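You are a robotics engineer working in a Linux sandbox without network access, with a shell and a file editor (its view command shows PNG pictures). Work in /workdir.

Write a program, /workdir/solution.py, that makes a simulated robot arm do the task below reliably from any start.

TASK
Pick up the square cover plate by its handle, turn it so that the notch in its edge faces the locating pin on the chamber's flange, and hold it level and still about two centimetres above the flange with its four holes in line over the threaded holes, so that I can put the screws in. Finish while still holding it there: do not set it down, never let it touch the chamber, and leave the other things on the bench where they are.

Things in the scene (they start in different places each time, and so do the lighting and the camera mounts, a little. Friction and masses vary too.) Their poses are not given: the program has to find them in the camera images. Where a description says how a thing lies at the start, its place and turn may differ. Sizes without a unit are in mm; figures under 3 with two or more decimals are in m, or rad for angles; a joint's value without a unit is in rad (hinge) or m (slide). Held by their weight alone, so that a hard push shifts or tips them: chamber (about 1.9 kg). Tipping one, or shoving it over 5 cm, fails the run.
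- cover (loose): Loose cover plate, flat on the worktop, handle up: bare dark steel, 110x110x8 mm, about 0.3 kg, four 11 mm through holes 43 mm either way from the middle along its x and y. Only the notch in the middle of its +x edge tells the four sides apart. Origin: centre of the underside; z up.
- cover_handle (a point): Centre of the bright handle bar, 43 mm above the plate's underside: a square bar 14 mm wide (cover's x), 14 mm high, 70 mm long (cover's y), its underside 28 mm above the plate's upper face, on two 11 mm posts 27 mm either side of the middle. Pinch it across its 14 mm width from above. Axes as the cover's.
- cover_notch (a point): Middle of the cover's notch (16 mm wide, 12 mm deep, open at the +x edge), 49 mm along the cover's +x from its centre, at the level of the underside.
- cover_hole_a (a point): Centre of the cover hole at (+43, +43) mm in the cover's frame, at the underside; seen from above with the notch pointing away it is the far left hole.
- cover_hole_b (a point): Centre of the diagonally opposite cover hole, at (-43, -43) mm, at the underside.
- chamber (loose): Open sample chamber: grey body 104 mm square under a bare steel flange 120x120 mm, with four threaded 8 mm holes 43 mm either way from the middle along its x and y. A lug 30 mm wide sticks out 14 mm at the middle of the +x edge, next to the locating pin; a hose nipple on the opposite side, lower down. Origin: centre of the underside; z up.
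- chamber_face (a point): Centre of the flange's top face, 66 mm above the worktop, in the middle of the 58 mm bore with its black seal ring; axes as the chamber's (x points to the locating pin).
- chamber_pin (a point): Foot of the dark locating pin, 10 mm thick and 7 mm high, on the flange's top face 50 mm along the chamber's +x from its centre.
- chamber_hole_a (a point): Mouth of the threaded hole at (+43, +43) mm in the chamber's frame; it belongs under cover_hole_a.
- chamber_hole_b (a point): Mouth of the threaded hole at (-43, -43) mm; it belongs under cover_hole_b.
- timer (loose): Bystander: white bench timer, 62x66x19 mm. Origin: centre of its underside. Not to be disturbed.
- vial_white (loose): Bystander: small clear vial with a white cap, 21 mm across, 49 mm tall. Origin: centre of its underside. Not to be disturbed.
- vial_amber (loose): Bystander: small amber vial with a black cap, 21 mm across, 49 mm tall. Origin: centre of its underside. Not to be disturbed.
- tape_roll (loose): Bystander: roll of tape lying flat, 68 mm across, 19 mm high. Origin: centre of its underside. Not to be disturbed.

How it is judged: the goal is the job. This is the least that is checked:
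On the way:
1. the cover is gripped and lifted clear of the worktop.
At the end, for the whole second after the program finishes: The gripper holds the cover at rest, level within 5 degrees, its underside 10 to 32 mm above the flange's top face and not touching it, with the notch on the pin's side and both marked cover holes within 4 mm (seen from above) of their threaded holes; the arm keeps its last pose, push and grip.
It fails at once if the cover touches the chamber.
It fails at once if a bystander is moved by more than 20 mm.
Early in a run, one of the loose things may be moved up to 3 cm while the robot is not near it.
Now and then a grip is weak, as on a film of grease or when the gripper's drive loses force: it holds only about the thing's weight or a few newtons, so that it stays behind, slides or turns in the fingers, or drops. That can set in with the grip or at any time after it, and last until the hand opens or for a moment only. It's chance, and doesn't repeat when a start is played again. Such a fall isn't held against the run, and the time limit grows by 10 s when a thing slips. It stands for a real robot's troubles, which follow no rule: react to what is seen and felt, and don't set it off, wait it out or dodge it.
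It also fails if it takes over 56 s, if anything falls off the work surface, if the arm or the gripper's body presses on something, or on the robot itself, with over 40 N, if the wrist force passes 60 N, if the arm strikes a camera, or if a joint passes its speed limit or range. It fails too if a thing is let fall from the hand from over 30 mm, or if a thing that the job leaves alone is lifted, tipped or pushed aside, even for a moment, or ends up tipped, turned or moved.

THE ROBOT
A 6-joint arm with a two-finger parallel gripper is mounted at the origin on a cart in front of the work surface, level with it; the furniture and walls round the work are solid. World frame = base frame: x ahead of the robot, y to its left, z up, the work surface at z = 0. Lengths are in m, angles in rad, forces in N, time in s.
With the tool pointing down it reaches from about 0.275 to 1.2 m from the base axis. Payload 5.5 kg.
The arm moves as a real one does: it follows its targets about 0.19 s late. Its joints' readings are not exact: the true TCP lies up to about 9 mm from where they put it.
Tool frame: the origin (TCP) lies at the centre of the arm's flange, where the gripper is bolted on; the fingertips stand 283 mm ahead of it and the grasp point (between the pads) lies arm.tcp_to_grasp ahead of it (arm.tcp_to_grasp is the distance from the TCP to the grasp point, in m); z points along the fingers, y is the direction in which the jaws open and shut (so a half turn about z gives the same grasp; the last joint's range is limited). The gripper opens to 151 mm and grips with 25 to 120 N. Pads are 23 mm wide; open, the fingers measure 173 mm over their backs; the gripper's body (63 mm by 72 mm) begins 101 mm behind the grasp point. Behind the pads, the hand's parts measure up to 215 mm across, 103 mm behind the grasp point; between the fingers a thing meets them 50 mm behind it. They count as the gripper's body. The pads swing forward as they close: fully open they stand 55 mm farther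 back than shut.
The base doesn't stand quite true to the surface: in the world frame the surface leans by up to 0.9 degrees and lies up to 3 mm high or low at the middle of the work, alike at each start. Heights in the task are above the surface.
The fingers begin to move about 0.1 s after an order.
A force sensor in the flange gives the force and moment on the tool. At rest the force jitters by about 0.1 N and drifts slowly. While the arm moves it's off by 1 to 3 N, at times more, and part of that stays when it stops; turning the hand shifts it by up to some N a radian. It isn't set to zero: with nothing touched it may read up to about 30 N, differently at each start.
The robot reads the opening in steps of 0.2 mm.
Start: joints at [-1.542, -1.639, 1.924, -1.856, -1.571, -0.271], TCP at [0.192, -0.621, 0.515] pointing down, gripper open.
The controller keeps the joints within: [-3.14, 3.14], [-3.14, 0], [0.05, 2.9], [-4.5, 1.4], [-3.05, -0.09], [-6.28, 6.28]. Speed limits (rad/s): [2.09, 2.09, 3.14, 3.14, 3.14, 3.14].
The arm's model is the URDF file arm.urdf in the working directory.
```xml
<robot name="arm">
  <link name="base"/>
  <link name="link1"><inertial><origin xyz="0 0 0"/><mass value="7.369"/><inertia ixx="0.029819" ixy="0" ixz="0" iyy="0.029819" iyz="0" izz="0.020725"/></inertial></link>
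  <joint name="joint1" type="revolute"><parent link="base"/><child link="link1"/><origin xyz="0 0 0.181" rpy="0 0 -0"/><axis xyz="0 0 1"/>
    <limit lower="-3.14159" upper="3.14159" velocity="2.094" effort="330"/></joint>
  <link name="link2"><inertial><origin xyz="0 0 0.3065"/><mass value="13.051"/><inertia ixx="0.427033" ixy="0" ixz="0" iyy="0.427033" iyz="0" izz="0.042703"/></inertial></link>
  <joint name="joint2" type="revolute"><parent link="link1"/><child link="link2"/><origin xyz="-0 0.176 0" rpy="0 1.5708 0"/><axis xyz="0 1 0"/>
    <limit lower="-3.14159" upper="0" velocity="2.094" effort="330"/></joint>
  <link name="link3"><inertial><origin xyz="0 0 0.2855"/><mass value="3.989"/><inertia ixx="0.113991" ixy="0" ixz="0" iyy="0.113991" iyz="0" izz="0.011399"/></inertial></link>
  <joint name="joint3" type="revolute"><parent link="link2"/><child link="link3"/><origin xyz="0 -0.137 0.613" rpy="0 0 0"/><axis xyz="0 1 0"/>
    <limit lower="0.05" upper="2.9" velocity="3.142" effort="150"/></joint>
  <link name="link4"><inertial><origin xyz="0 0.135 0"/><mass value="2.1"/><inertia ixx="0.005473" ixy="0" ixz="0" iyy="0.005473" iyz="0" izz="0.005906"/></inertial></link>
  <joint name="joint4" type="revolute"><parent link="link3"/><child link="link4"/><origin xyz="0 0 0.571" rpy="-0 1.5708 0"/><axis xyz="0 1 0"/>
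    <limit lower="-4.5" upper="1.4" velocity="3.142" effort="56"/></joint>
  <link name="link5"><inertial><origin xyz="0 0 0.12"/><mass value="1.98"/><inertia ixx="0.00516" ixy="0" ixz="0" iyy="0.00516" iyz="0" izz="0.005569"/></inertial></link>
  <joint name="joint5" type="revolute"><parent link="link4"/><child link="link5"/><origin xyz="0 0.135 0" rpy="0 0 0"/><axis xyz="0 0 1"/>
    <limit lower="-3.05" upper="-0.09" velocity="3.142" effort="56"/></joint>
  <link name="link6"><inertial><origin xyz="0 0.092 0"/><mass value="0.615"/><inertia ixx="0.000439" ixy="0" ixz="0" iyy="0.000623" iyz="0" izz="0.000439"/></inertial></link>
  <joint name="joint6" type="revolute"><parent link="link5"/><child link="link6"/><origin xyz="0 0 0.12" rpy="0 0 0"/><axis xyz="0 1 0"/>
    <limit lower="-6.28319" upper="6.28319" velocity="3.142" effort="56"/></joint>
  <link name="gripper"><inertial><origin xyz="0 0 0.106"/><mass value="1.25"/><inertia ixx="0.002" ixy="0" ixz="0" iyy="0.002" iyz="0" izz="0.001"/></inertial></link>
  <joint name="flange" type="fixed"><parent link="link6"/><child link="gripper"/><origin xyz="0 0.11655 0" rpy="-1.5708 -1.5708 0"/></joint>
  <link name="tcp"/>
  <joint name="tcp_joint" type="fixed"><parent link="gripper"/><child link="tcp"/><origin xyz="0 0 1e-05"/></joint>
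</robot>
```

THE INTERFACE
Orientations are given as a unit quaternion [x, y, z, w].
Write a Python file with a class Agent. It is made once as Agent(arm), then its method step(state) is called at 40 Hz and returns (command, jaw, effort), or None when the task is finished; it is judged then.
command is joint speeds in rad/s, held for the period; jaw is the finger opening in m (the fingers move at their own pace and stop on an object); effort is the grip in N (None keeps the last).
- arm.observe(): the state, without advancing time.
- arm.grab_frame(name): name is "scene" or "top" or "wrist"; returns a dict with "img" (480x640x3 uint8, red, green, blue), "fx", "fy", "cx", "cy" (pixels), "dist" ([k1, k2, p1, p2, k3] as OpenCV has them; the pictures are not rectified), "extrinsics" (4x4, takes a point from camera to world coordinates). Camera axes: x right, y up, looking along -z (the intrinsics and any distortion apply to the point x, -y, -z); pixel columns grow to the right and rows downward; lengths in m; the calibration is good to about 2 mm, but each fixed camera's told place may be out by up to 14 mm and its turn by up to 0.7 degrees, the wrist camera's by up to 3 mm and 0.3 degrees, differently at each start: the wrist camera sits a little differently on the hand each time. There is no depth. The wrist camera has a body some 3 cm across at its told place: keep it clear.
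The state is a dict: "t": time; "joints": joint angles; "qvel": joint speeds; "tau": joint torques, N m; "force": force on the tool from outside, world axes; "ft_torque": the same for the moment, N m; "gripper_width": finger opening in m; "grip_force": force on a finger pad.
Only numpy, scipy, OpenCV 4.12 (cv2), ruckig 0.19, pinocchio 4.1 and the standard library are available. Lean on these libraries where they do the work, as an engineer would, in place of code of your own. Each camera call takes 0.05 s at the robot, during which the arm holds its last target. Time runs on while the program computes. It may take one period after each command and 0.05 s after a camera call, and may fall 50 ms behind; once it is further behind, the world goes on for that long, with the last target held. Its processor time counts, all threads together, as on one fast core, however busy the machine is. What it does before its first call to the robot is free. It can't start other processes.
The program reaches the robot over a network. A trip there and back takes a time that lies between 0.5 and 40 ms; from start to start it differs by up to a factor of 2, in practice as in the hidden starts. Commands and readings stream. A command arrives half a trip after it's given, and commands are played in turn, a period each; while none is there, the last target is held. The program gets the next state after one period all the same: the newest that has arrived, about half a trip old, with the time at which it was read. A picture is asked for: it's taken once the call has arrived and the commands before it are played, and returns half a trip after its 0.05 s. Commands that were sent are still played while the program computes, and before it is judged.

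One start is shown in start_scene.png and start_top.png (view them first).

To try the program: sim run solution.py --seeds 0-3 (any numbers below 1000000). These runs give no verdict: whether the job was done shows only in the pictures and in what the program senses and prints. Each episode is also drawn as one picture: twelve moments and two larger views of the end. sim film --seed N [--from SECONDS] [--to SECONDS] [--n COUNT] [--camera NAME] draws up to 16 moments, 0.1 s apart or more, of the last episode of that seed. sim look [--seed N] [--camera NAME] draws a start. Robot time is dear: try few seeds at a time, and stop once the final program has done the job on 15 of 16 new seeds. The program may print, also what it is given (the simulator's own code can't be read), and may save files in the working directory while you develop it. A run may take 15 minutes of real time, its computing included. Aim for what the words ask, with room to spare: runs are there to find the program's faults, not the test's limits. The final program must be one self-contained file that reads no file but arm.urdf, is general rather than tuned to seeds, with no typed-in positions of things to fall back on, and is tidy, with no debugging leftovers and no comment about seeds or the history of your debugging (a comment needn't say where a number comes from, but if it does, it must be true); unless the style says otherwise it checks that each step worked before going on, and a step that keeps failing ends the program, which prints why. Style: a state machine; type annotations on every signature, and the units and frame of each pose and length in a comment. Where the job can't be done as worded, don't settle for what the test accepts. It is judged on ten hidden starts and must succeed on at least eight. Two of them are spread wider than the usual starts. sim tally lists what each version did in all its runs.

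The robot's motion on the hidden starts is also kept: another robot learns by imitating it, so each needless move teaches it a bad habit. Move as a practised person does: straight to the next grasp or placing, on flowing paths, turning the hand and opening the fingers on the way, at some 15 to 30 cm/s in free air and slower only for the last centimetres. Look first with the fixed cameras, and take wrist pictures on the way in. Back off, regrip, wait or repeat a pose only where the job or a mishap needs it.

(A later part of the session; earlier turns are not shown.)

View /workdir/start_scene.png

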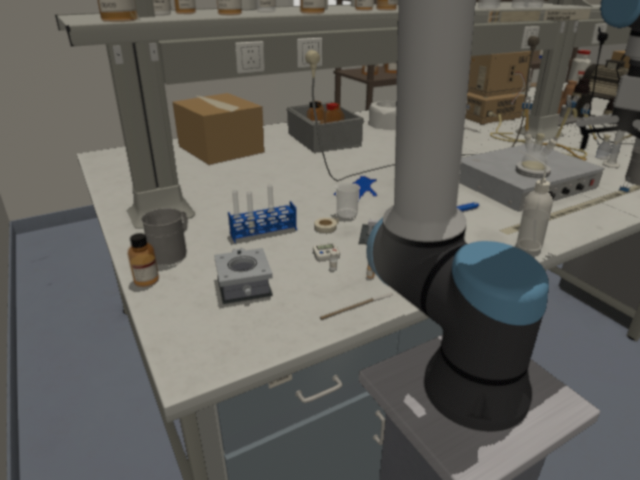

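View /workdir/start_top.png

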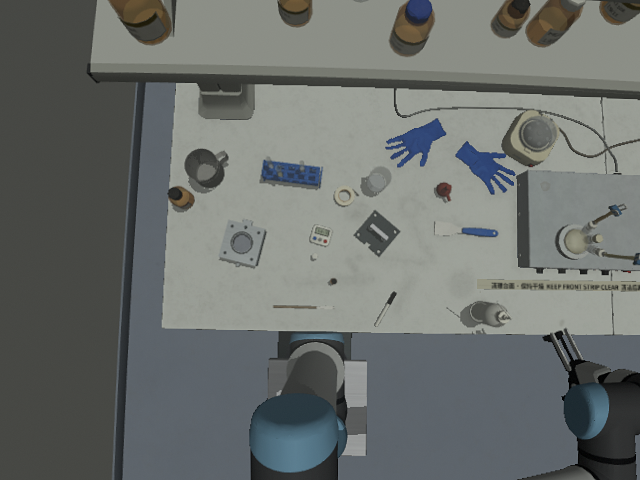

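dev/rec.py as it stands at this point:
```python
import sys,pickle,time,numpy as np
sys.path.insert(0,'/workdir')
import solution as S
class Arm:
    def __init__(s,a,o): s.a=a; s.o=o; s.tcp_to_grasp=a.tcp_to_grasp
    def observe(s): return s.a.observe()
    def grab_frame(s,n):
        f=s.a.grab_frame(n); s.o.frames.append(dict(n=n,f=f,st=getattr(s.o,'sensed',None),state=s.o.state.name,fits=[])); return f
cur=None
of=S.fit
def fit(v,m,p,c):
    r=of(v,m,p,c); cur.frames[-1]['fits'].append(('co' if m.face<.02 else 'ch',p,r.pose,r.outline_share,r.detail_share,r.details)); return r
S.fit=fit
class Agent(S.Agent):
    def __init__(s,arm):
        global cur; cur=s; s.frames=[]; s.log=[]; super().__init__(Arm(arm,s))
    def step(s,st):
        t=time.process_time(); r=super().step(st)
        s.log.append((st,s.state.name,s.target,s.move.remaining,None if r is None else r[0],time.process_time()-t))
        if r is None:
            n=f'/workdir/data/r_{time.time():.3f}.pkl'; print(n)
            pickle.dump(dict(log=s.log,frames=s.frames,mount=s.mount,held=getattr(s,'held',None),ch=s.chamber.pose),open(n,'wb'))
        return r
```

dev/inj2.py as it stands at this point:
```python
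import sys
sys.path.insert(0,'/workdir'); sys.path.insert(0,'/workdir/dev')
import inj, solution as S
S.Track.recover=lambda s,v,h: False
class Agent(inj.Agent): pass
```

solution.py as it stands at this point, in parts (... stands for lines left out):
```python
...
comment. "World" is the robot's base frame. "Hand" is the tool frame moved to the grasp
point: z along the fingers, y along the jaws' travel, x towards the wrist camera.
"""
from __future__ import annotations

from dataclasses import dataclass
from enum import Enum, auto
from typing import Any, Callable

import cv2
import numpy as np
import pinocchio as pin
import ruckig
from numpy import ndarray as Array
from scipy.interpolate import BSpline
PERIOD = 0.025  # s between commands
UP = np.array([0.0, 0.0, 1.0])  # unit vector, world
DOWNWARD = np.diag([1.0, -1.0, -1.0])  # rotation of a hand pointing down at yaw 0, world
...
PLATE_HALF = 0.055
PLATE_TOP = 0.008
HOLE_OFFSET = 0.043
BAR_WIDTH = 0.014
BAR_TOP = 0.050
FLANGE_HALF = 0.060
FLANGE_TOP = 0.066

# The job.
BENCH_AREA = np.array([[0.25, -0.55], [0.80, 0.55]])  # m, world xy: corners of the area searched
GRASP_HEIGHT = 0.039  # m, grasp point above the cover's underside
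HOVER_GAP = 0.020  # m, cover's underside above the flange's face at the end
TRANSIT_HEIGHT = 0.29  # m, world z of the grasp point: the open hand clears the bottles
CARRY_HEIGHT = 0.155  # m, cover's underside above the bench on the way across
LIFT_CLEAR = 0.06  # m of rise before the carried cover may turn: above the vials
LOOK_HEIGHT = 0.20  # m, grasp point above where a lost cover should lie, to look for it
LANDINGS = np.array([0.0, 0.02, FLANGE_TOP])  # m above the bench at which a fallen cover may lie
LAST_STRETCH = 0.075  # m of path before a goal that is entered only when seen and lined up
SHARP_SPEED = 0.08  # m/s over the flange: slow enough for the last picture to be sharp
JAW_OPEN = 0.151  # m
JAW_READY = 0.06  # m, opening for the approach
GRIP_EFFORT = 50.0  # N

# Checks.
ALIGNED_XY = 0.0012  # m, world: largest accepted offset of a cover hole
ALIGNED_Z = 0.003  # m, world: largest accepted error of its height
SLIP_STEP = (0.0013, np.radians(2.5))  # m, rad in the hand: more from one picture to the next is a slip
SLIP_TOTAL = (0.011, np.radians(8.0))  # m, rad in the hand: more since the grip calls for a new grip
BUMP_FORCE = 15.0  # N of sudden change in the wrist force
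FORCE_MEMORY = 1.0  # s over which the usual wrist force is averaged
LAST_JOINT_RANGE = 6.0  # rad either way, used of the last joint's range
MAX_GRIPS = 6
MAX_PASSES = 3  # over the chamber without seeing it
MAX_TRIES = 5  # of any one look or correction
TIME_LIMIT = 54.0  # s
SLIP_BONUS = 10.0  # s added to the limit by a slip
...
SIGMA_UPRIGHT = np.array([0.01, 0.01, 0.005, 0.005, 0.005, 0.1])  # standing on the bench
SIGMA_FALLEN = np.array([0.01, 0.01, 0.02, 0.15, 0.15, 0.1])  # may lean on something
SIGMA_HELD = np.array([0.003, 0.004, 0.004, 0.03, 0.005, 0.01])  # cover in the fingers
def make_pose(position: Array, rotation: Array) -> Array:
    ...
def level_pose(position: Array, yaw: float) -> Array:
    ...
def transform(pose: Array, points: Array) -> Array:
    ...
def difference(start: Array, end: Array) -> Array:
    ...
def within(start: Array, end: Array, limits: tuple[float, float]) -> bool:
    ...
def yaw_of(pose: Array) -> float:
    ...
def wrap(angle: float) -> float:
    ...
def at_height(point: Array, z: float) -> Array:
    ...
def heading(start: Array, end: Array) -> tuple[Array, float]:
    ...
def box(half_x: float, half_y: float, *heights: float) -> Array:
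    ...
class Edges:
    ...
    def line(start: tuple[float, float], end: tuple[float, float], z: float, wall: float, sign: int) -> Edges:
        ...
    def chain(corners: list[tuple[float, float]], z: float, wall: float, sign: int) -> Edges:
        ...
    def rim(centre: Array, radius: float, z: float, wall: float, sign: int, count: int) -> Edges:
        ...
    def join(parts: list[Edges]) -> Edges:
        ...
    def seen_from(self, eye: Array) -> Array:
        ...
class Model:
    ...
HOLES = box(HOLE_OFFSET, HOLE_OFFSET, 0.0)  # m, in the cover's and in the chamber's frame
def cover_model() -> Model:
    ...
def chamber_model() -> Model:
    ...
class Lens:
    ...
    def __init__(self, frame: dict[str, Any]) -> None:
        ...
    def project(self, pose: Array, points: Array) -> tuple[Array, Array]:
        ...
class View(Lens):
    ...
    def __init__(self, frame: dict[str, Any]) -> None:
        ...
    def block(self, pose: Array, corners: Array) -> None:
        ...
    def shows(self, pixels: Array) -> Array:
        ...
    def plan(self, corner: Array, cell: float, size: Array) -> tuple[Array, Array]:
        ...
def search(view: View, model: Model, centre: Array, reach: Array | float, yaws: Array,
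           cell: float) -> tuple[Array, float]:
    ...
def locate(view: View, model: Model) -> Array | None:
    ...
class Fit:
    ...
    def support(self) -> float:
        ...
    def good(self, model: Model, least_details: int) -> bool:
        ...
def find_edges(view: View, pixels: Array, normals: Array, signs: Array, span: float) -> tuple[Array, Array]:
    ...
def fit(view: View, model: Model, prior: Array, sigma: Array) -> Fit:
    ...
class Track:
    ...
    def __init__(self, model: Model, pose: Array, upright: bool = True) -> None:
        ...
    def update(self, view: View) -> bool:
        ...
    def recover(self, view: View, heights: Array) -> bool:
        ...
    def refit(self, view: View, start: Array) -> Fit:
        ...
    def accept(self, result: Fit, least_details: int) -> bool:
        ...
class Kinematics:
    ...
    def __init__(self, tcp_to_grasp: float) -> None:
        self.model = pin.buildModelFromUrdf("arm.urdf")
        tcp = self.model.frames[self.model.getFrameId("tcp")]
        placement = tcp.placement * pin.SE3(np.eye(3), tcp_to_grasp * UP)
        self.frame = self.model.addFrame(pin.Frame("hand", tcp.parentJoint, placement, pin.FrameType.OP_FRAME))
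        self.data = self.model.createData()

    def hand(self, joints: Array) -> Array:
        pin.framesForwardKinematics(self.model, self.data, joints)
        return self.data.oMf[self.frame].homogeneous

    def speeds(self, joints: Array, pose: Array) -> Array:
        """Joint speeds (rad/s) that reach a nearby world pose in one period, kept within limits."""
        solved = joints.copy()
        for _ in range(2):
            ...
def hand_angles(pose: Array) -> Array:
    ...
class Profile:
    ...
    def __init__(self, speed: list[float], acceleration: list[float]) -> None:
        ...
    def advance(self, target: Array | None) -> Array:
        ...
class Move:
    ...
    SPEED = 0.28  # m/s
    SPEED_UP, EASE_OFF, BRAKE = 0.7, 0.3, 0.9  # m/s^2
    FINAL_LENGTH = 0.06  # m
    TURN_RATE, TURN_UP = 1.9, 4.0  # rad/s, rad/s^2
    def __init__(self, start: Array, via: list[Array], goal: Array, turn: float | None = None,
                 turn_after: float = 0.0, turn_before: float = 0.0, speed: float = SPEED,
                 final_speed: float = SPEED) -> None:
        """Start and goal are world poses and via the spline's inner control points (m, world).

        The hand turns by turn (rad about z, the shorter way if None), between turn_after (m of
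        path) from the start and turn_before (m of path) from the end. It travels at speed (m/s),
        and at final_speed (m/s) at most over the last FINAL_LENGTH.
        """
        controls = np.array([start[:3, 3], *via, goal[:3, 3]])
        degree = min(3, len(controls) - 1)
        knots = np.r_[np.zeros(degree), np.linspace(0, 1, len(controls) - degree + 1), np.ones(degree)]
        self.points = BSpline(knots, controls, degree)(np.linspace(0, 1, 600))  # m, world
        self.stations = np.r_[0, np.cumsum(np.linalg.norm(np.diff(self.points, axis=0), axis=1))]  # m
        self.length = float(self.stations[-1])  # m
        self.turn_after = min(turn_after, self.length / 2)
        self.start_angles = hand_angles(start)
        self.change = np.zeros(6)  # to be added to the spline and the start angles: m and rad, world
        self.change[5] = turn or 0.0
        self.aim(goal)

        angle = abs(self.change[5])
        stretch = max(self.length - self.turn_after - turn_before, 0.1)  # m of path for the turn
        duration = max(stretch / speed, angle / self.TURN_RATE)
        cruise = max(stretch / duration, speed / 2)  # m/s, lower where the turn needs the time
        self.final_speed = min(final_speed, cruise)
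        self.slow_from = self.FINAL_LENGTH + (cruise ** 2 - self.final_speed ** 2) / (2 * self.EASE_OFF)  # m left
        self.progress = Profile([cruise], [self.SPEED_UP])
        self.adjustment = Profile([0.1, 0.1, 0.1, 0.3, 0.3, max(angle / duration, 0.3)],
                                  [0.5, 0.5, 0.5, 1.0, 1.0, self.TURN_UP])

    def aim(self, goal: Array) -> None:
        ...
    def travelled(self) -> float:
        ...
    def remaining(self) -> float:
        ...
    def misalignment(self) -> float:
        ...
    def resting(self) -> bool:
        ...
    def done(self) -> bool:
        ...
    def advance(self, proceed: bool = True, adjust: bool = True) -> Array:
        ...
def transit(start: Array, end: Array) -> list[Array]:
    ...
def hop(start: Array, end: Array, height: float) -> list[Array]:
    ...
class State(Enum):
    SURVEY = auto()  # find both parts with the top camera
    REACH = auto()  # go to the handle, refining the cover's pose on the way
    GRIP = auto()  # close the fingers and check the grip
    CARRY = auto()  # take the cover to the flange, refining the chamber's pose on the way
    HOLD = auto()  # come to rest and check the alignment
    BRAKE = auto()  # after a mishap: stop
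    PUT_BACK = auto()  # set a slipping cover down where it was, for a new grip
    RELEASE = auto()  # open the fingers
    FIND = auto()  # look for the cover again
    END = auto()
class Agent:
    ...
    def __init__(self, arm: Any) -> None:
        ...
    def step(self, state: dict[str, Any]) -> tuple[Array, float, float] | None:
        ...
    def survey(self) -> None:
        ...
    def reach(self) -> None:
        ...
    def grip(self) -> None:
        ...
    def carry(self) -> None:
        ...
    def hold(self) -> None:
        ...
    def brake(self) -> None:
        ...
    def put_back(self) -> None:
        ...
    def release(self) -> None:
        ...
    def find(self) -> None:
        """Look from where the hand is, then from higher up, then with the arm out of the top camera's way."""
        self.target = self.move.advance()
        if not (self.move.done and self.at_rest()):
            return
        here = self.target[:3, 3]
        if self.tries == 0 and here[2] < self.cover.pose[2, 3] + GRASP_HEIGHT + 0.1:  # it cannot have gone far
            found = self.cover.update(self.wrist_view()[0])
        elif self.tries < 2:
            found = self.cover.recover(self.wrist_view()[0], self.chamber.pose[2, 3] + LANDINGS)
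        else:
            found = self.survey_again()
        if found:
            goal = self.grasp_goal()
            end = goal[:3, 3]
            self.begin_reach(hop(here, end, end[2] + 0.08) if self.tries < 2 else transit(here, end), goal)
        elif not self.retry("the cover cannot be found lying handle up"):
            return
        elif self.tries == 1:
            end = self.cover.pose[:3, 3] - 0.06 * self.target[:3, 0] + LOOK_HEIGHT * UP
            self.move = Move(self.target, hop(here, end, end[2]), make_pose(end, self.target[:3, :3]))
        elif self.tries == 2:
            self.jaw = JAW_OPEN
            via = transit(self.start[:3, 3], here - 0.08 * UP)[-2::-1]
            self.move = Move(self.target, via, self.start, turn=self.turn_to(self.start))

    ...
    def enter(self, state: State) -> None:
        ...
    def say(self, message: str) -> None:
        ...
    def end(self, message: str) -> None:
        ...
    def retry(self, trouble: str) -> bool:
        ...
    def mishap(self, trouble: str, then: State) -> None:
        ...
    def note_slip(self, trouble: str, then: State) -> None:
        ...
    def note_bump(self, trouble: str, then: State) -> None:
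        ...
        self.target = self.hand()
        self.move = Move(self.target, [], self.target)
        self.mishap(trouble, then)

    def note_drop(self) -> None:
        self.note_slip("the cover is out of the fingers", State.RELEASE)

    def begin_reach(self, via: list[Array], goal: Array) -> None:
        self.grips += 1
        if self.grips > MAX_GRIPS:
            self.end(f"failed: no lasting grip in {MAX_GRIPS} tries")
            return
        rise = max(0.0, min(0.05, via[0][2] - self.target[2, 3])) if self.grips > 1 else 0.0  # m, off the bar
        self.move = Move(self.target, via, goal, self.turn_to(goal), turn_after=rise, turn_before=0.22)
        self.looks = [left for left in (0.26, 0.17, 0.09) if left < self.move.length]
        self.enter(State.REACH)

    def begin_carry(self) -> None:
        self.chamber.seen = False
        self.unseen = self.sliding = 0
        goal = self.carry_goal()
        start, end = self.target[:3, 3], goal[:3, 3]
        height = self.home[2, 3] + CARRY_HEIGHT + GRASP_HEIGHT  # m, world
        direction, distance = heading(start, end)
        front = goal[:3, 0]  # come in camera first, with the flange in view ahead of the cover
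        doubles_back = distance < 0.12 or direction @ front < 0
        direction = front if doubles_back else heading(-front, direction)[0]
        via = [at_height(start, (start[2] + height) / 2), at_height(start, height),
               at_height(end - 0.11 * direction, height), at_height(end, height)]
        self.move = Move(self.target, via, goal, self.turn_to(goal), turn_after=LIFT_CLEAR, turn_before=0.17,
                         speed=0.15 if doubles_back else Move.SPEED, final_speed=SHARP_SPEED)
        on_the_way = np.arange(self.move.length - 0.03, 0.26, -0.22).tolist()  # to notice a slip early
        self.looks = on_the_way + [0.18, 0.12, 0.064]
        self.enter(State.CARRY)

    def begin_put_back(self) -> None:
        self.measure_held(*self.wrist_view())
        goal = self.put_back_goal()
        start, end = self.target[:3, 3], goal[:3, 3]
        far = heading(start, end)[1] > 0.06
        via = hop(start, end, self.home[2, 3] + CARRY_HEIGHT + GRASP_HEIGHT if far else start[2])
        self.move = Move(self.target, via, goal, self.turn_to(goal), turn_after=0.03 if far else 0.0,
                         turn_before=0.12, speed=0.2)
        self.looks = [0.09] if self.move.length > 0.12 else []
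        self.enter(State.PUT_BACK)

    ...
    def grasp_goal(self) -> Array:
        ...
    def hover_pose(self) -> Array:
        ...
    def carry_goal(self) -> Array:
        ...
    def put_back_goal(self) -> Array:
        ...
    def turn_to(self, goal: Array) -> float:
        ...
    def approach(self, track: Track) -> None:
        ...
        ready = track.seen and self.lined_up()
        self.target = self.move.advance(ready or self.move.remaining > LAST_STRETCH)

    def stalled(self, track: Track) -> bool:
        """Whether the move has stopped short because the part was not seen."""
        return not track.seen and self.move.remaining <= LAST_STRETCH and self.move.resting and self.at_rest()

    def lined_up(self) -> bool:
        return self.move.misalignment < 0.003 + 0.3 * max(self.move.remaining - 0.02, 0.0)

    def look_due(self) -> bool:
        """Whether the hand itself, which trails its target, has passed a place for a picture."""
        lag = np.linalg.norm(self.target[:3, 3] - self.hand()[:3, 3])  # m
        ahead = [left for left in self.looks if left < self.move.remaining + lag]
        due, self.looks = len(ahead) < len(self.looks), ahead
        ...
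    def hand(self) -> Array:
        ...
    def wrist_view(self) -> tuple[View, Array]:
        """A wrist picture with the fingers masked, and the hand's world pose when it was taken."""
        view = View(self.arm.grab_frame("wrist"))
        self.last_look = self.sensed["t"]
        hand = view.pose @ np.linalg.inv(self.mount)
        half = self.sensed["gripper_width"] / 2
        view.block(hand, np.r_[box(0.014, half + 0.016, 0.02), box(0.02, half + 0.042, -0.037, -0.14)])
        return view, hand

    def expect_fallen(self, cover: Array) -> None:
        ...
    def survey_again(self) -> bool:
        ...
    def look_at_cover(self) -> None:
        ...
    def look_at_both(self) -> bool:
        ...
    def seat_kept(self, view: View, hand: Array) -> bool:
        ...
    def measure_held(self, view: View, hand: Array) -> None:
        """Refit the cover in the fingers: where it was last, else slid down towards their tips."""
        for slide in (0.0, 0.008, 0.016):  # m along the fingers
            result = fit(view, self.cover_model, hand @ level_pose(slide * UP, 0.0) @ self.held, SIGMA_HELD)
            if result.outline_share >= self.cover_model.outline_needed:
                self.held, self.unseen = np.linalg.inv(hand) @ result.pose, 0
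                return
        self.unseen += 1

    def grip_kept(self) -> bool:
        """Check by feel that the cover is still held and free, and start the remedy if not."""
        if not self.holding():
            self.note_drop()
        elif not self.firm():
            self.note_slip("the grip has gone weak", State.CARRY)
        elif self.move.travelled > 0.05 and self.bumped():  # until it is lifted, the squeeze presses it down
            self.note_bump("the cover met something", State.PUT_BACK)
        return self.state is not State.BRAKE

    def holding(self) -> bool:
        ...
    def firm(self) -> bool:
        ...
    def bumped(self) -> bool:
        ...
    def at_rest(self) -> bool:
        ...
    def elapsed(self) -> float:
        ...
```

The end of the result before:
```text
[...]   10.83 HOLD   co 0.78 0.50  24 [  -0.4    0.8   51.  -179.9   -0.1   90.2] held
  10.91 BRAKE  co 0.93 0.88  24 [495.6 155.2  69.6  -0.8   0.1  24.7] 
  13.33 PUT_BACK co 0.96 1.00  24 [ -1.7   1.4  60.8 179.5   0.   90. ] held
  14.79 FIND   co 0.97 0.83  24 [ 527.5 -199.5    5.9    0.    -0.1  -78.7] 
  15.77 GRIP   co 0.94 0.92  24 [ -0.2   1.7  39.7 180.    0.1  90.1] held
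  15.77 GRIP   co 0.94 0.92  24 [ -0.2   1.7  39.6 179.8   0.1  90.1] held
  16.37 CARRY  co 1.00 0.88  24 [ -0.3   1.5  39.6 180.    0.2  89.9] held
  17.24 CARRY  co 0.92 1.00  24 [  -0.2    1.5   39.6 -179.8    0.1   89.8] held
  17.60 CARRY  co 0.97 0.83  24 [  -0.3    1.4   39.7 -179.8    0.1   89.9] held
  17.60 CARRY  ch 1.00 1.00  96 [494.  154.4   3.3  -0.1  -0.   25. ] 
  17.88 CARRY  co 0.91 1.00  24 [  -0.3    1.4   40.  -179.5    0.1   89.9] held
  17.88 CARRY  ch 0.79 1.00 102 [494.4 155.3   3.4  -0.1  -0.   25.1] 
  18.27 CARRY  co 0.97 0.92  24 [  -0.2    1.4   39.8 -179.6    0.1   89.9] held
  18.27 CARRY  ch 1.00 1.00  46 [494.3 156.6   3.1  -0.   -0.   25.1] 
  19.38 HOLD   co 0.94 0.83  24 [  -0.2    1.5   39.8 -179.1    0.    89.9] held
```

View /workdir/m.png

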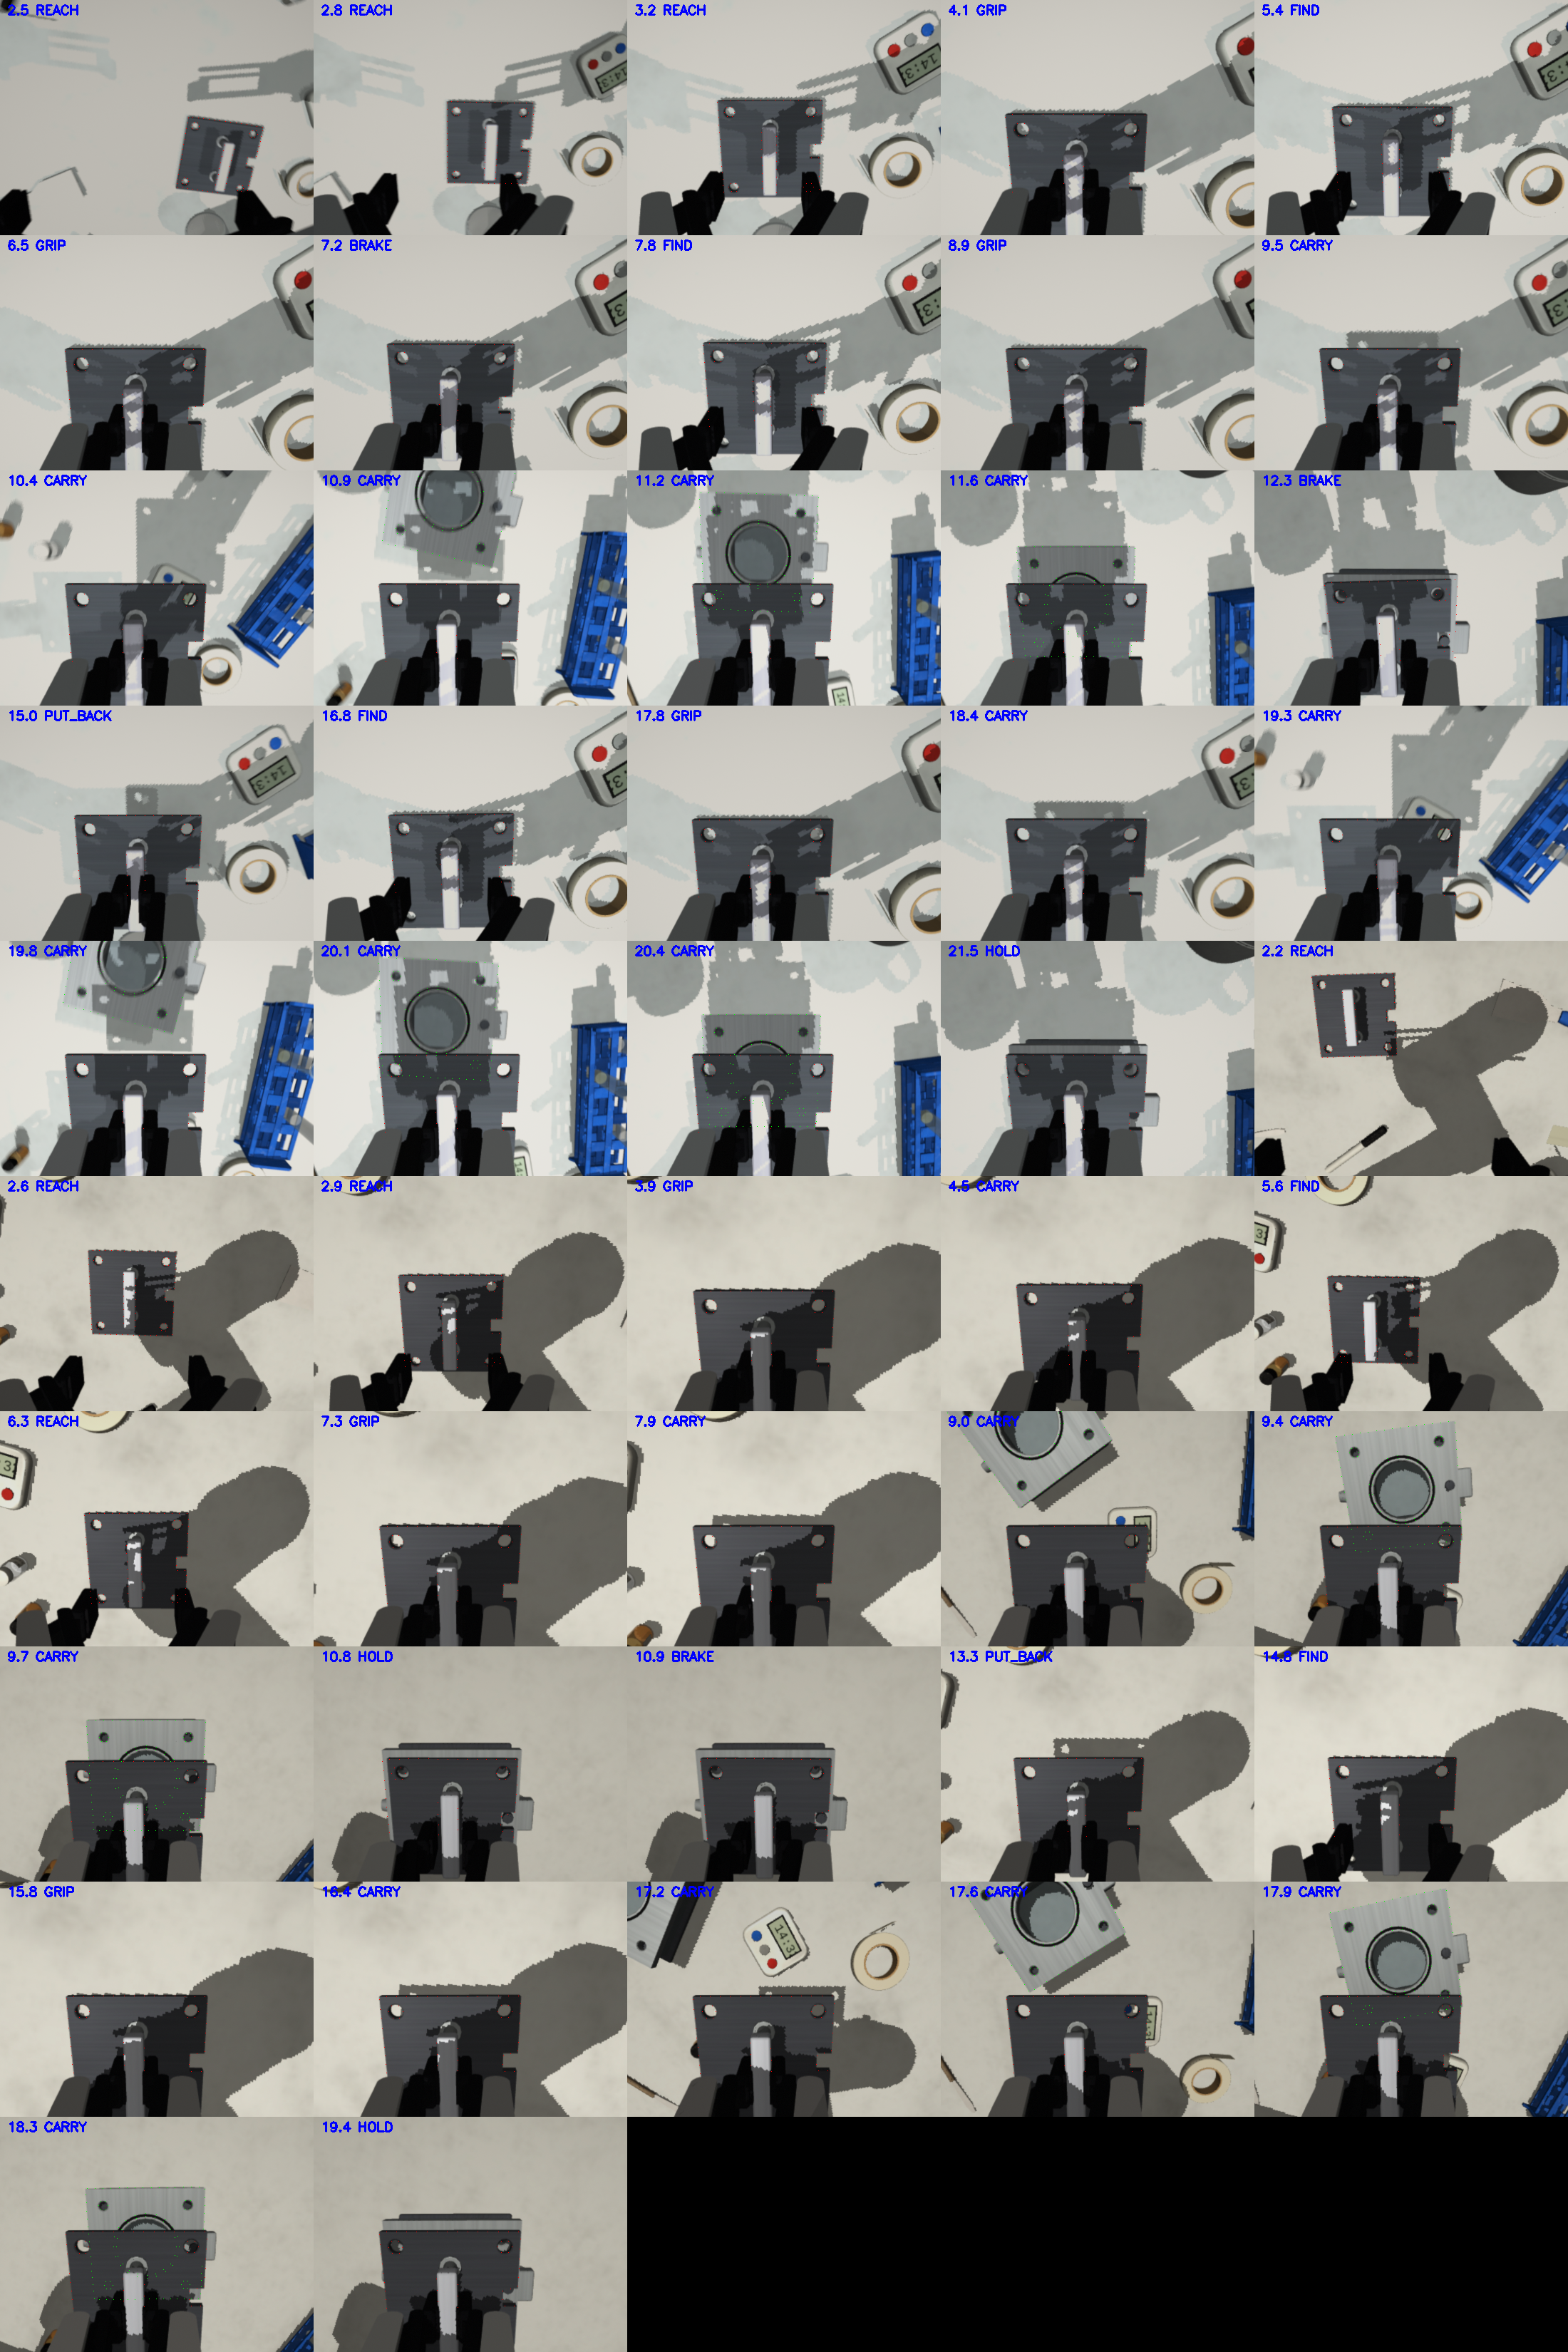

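```bash
cd /workdir; python3 - <<'E'
s=open('solution.py').read()
def R(a,b,n=1):
    global s
    assert s.count(a)==n,(s.count(a),a); s=s.replace(a,b)
a=s.index('        """Refit the cover in the fingers'); b=s.index("    def grip_kept")
s=s[:a]+'''        """Refit the cover in the fingers: where it was last, or slid down towards their tips."""
        fits = []
        for slide in (0.0, 0.008, 0.016):  # m along the fingers
            fits.append(fit(view, self.cover_model, hand @ level_pose(slide * UP, 0.0) @ self.held, SIGMA_HELD))
            if fits[-1].outline_share > 0.9:
                break
        best = max(fits, key=lambda result: result.outline_share)
        if best.outline_share >= self.cover_model.outline_needed:
            self.held, self.unseen = np.linalg.inv(hand) @ best.pose, 0
        else:
            self.unseen += 1

'''+s[b:]
R("JAW_READY = 0.06 ","JAW_READY = 0.05 "); R("LIFT_CLEAR = 0.06 ","LIFT_CLEAR = 0.075 ")
open('solution.py','w').write(s)
E
cat > dev/inj3.py <<'E'
import sys
sys.path.insert(0,'/workdir'); sys.path.insert(0,'/workdir/dev')
import rec
class Agent(rec.Agent):
    once=False
    def step(s,st):
        if s.state.name=='HOLD' and not s.once: s.once=True; s.note_drop()
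        return super().step(st)
E
sim run dev/inj3.py --seeds 36; python3 dev/show.py -1 | grep -v "CARRY  co"
```

View /workdir/m.png

```text
seed 36: ran (17.01 s, 0.06 s of it while the program computed)
  peaks (forces smoothed over 0.04 s; joint_speed as a share of its limit): {'wrist_N': 17.06, 'joint_speed': 0.35}
  printed:
    8.7 s: the cover is out of the fingers
    15.7 s: holding the cover 19.9 mm above the flange, holes within 0.4 mm
    /workdir/data/r_1799223744.672.pkl
seed 36 drawn, picture: /workdir/pics/film_31_36.png
1 run
data/r_1799223744.672.pkl
[('REACH', 0.05), ('GRIP', 4.75), ('CARRY', 5.1), ('HOLD', 8.72), ('BRAKE', 8.75), ('RELEASE', 8.78), ('FIND', 9.12), ('REACH', 10.93), ('GRIP', 12.47), ('CARRY', 12.82), ('HOLD', 15.26), ('END', 15.66)] cpu [0.093 0.118 0.149 0.261]
  3.87 REACH  co 0.95 1.00  24 [533.8 251.3   3.8  -0.   -0.1  -7.5] 
  4.19 REACH  co 0.91 0.92  24 [533.4 252.1   3.7  -0.   -0.2  -7.5] 
  5.10 GRIP   co 0.97 0.92  24 [ -0.6   1.3  40.2 180.    0.1 -90. ] held
  5.10 GRIP   co 0.97 0.92  24 [ -0.6   1.3  40.3 180.    0.1 -90. ] held
  7.33 CARRY  ch 0.91 1.00  99 [ 442.6 -201.9    6.9   -0.1   -0.    -6. ] 
  7.59 CARRY  ch 0.76 1.00  80 [ 442.5 -202.4    6.9   -0.    -0.    -6.1] 
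  7.97 CARRY  ch 0.96 1.00  46 [ 442.2 -202.7    7.2   -0.    -0.    -5.9] 
  9.15 FIND   co 0.75 0.17  24 [ 438.6 -215.4   82.1    1.9    0.2   -5.9] 
  9.15 FIND   co 0.75 0.17  24 [ 438.6 -215.4   82.1    1.8    0.1   -5.9] 
  10.93 FIND   co 0.97 0.81  48 [ 442.3 -203.    73.    -1.2   -0.7   -4.8] 
  10.93 FIND   co 0.97 0.81  48 [ 442.3 -203.    73.    -1.2   -0.7   -4.8] 
  11.53 REACH  co 0.98 0.75  48 [ 442.1 -203.3   72.5   -1.    -0.7   -4.8] 
  11.53 REACH  co 0.98 0.75  48 [ 442.1 -203.3   72.5   -1.    -0.7   -4.8] 
  11.53 REACH  co 0.98 0.75  48 [ 442.1 -203.3   72.5   -1.    -0.7   -4.8] 
  11.53 REACH  co 0.99 0.75  48 [ 442.1 -203.3   72.5   -1.1   -0.7   -4.8] 
  11.93 REACH  co 0.99 0.96  24 [ 441.7 -202.9   71.9   -1.2   -0.7   -4.8] 
  11.93 REACH  co 0.99 0.96  24 [ 441.7 -202.9   71.8   -1.2   -0.7   -4.8] 
  12.82 GRIP   co 0.98 0.79  24 [ -0.8   1.3  39.9 178.6   0.5 -89.9] held
  12.82 GRIP   co 0.98 0.79  24 [ -0.8   1.3  39.9 178.6   0.5 -89.9] held
  12.82 GRIP   co 0.70 0.29  24 [  11.4    1.    37.8 -176.9    1.2  -88.8] held
  12.82 GRIP   co 0.70 0.29  24 [  11.4    0.9   37.4 -175.9    1.3  -88.7] held
  12.82 GRIP   co 0.97 0.75  24 [ -0.9   1.3  39.6 179.1   0.1 -90. ] held
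  13.62 CARRY  ch 0.95 0.75  12 [ 441.9 -202.5    7.2   -0.     0.    -5.8] 
  14.03 CARRY  ch 0.71 1.00  66 [ 442.3 -202.5    7.8   -0.    -0.    -6. ] 
  14.53 CARRY  ch 0.94 1.00  50 [ 442.1 -202.8    7.1   -0.    -0.    -5.9] 
  15.66 HOLD   co 0.95 0.96  24 [ -0.7   1.4  40.1 178.6   0.3 -90. ] held
```

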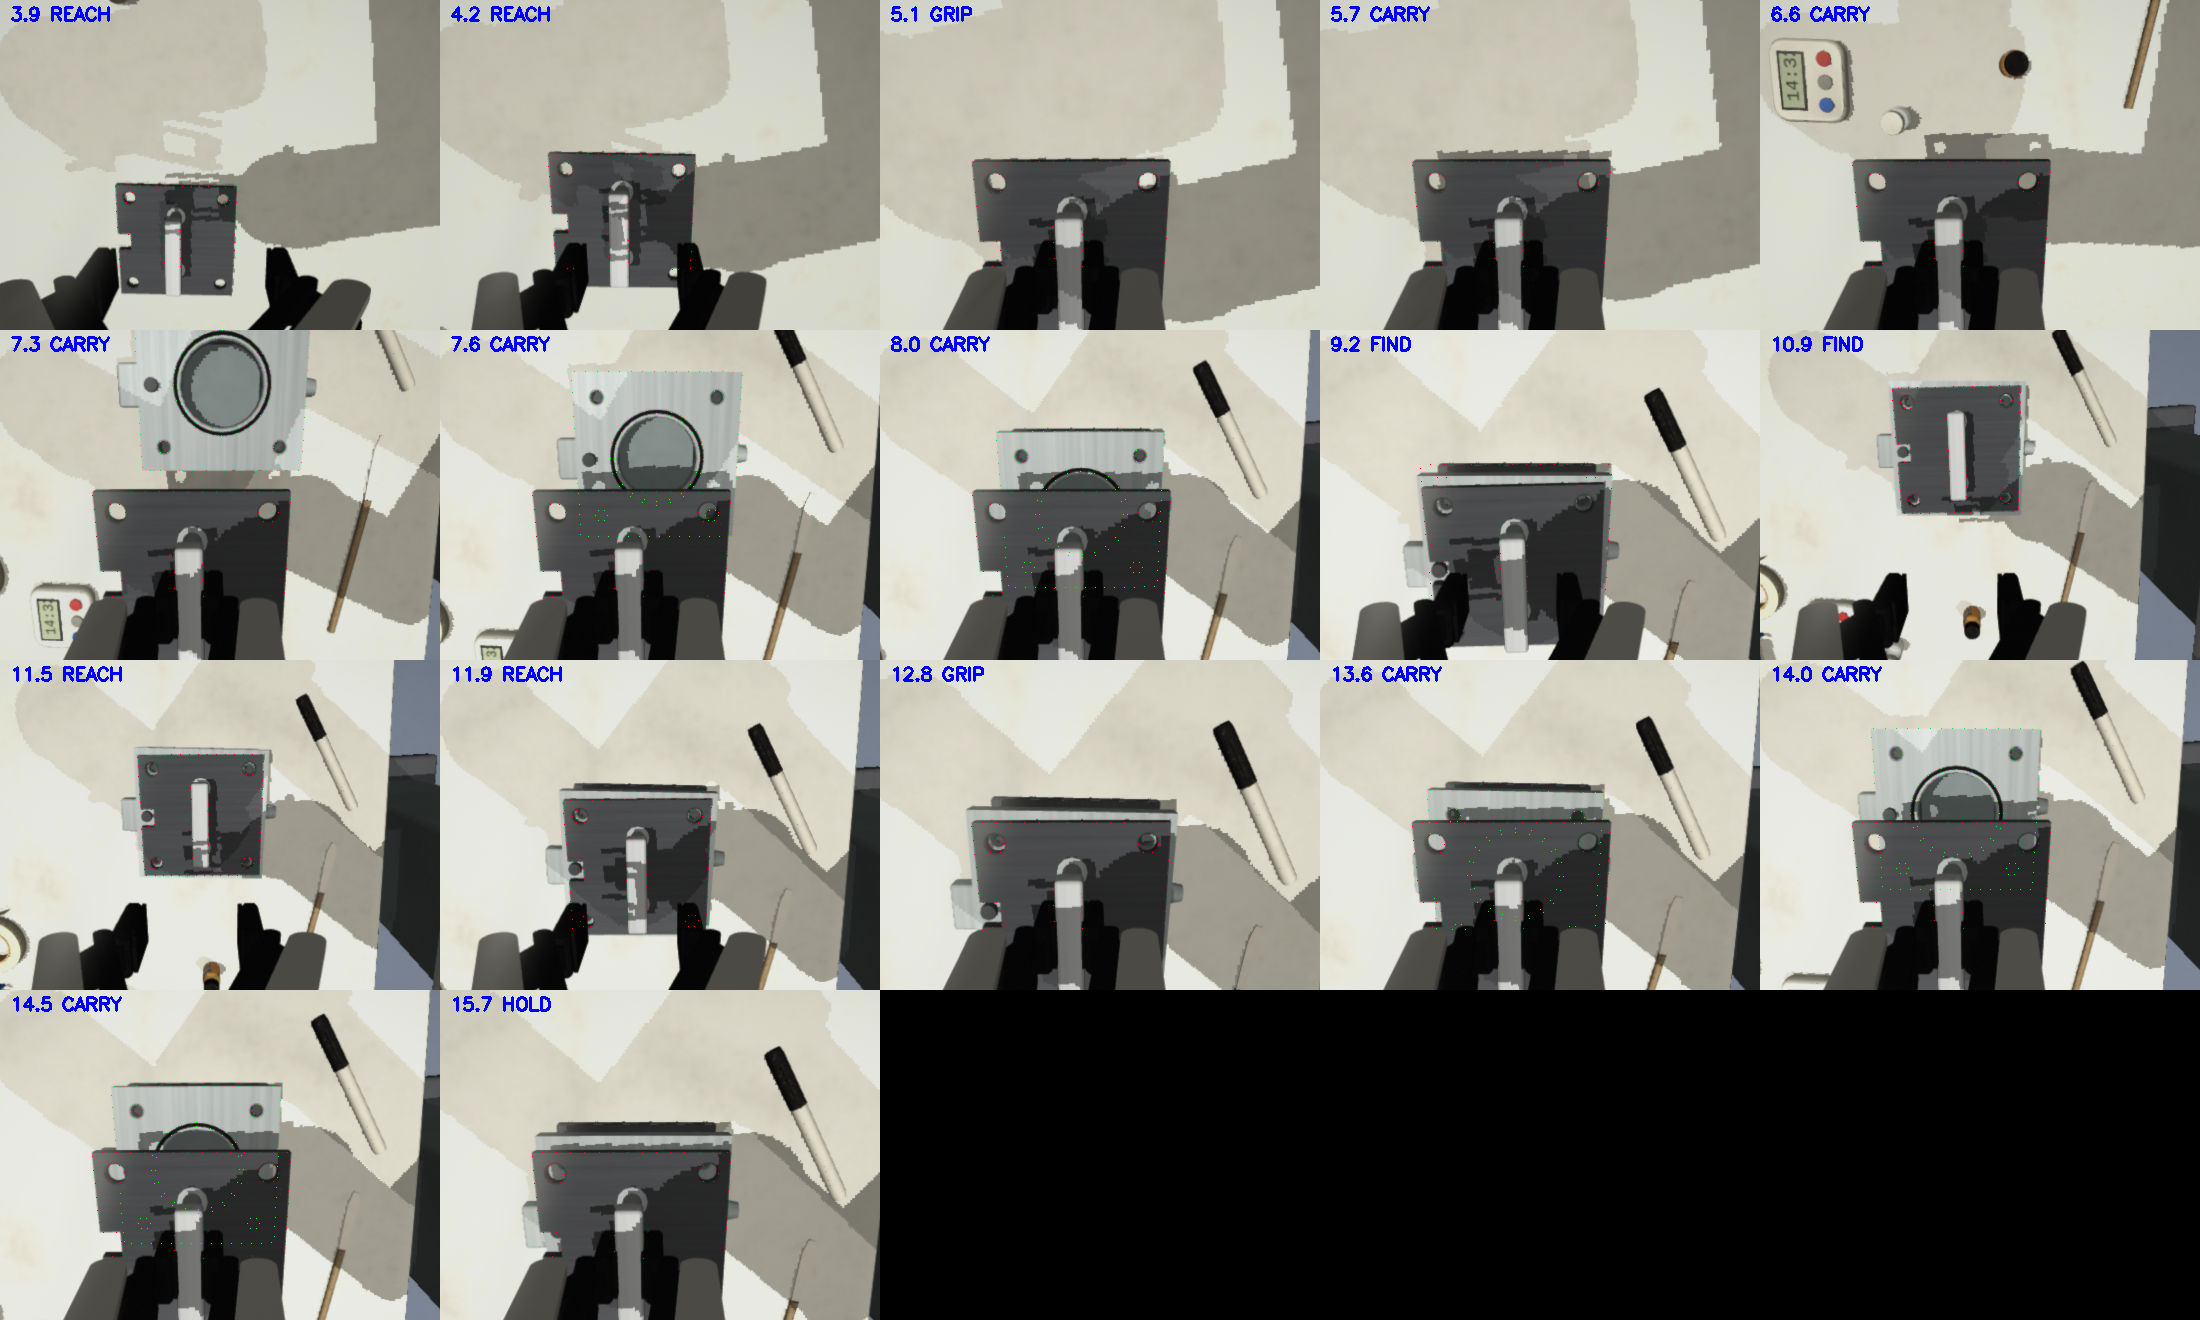

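```bash
cd /workdir; python3 - <<'E'
s=open('solution.py').read()
s=s.replace("key=lambda result: result.outline_share",'key=attrgetter("outline_share")').replace("from typing import","from operator import attrgetter\nfrom typing import")
s=s.replace('''    def hand(self, joints: Array) -> Array:
''','''    def hand(self, joints: Array) -> Array:
        """World pose of the hand at these joint angles (rad)."""
''')
s=s.replace('''    def begin_reach(self, via: list[Array], goal: Array) -> None:
''','''    def begin_reach(self, via: list[Array], goal: Array) -> None:
        """Set off through the control points (m, world) for the hand's world pose on the handle."""
''')
s=s.replace('''    def lined_up(self) -> bool:
''','''    def lined_up(self) -> bool:
        """Whether the hand is inside a funnel that narrows to 3 mm before the goal."""
''')
s=s.replace("        self.turn_after = min(turn_after, self.length / 2)\n","        self.turn_after = min(turn_after, self.length / 2)  # m\n").replace("self.start_angles = hand_angles(start)\n","self.start_angles = hand_angles(start)  # rad, world\n")
s=s.replace("start, end = self.target[:3, 3], goal[:3, 3]\n","start, end = self.target[:3, 3], goal[:3, 3]  # m, world\n").replace("here = self.target[:3, 3]\n","here = self.target[:3, 3]  # m, world\n")
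s=s.replace("half = self.sensed[\"gripper_width\"] / 2\n","half = self.sensed[\"gripper_width\"] / 2  # m; the fingers' hull below is in the hand frame\n")
s=s.replace("if left < self.move.length]\n","if left < self.move.length]  # m of path left\n").replace("[0.18, 0.12, 0.064]\n","[0.18, 0.12, 0.064]  # m of path left\n")
open('solution.py','w').write(s)
import ast
t=ast.parse(s)
for n in ast.walk(t):
    if isinstance(n,ast.FunctionDef):
        assert n.returns is not None,n.name
        assert all(a.annotation or a.arg=='self' for a in n.args.args),n.name
import re
for w in set(re.findall(r'^([A-Z_]+) =',s,re.M))|set(re.findall(r'def (\w+)',s)):
    if len(re.findall(r'\b'+w+r'\b',s))<2: print('unused',w)
print(max(map(len,s.splitlines())),len(s.splitlines()))
E
sim run solution.py --seeds 1000-1007
```

```text
115 1028
seed 1000: ran (8.73 s)
  peaks (forces smoothed over 0.04 s; joint_speed as a share of its limit): {'wrist_N': 16.81, 'joint_speed': 0.71}
  printed:
    7.4 s: holding the cover 19.9 mm above the flange, holes within 0.4 mm
seed 1001: ran (9.67 s)
  peaks (forces smoothed over 0.04 s; joint_speed as a share of its limit): {'wrist_N': 19.16, 'joint_speed': 0.35}
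  printed:
    8.3 s: holding the cover 20.0 mm above the flange, holes within 0.2 mm
seed 1002: ran (9.48 s, 0.07 s of it while the program computed)
  peaks (forces smoothed over 0.04 s; joint_speed as a share of its limit): {'wrist_N': 19.27, 'joint_speed': 0.48}
  printed:
    8.1 s: holding the cover 19.8 mm above the flange, holes within 0.4 mm
seed 1003: ran (9.72 s)
  peaks (forces smoothed over 0.04 s; joint_speed as a share of its limit): {'wrist_N': 19.64, 'joint_speed': 0.34}
  printed:
    8.4 s: holding the cover 19.7 mm above the flange, holes within 0.3 mm
seed 1004: ran (11.03 s)
  peaks (forces smoothed over 0.04 s; joint_speed as a share of its limit): {'wrist_N': 18.1, 'joint_speed': 0.34}
  printed:
    9.7 s: holding the cover 19.7 mm above the flange, holes within 0.5 mm
seed 1005: ran (11.08 s)
  peaks (forces smoothed over 0.04 s; joint_speed as a share of its limit): {'wrist_N': 16.55, 'joint_speed': 0.37}
  printed:
    9.7 s: holding the cover 19.8 mm above the flange, holes within 0.2 mm
seed 1006: ran (8.8 s)
  peaks (forces smoothed over 0.04 s; joint_speed as a share of its limit): {'wrist_N': 15.09, 'joint_speed': 0.3}
  printed:
    7.4 s: holding the cover 20.1 mm above the flange, holes within 0.3 mm
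seed 1007: ran (8.85 s)
  peaks (forces smoothed over 0.04 s; joint_speed as a share of its limit): {'wrist_N': 20.23, 'joint_speed': 0.72}
  printed:
    7.5 s: holding the cover 19.9 mm above the flange, holes within 0.5 mm
seed 1000 drawn, picture: /workdir/pics/film_39_1000.png
seed 1001 drawn, picture: /workdir/pics/film_39_1001.png
seed 1002 drawn, picture: /workdir/pics/film_39_1002.png
seed 1003 drawn, picture: /workdir/pics/film_39_1003.png
seed 1004 drawn, picture: /workdir/pics/film_39_1004.png
seed 1005 drawn, picture: /workdir/pics/film_39_1005.png
seed 1006 drawn, picture: /workdir/pics/film_39_1006.png
seed 1007 drawn, picture: /workdir/pics/film_39_1007.png
8 run
```

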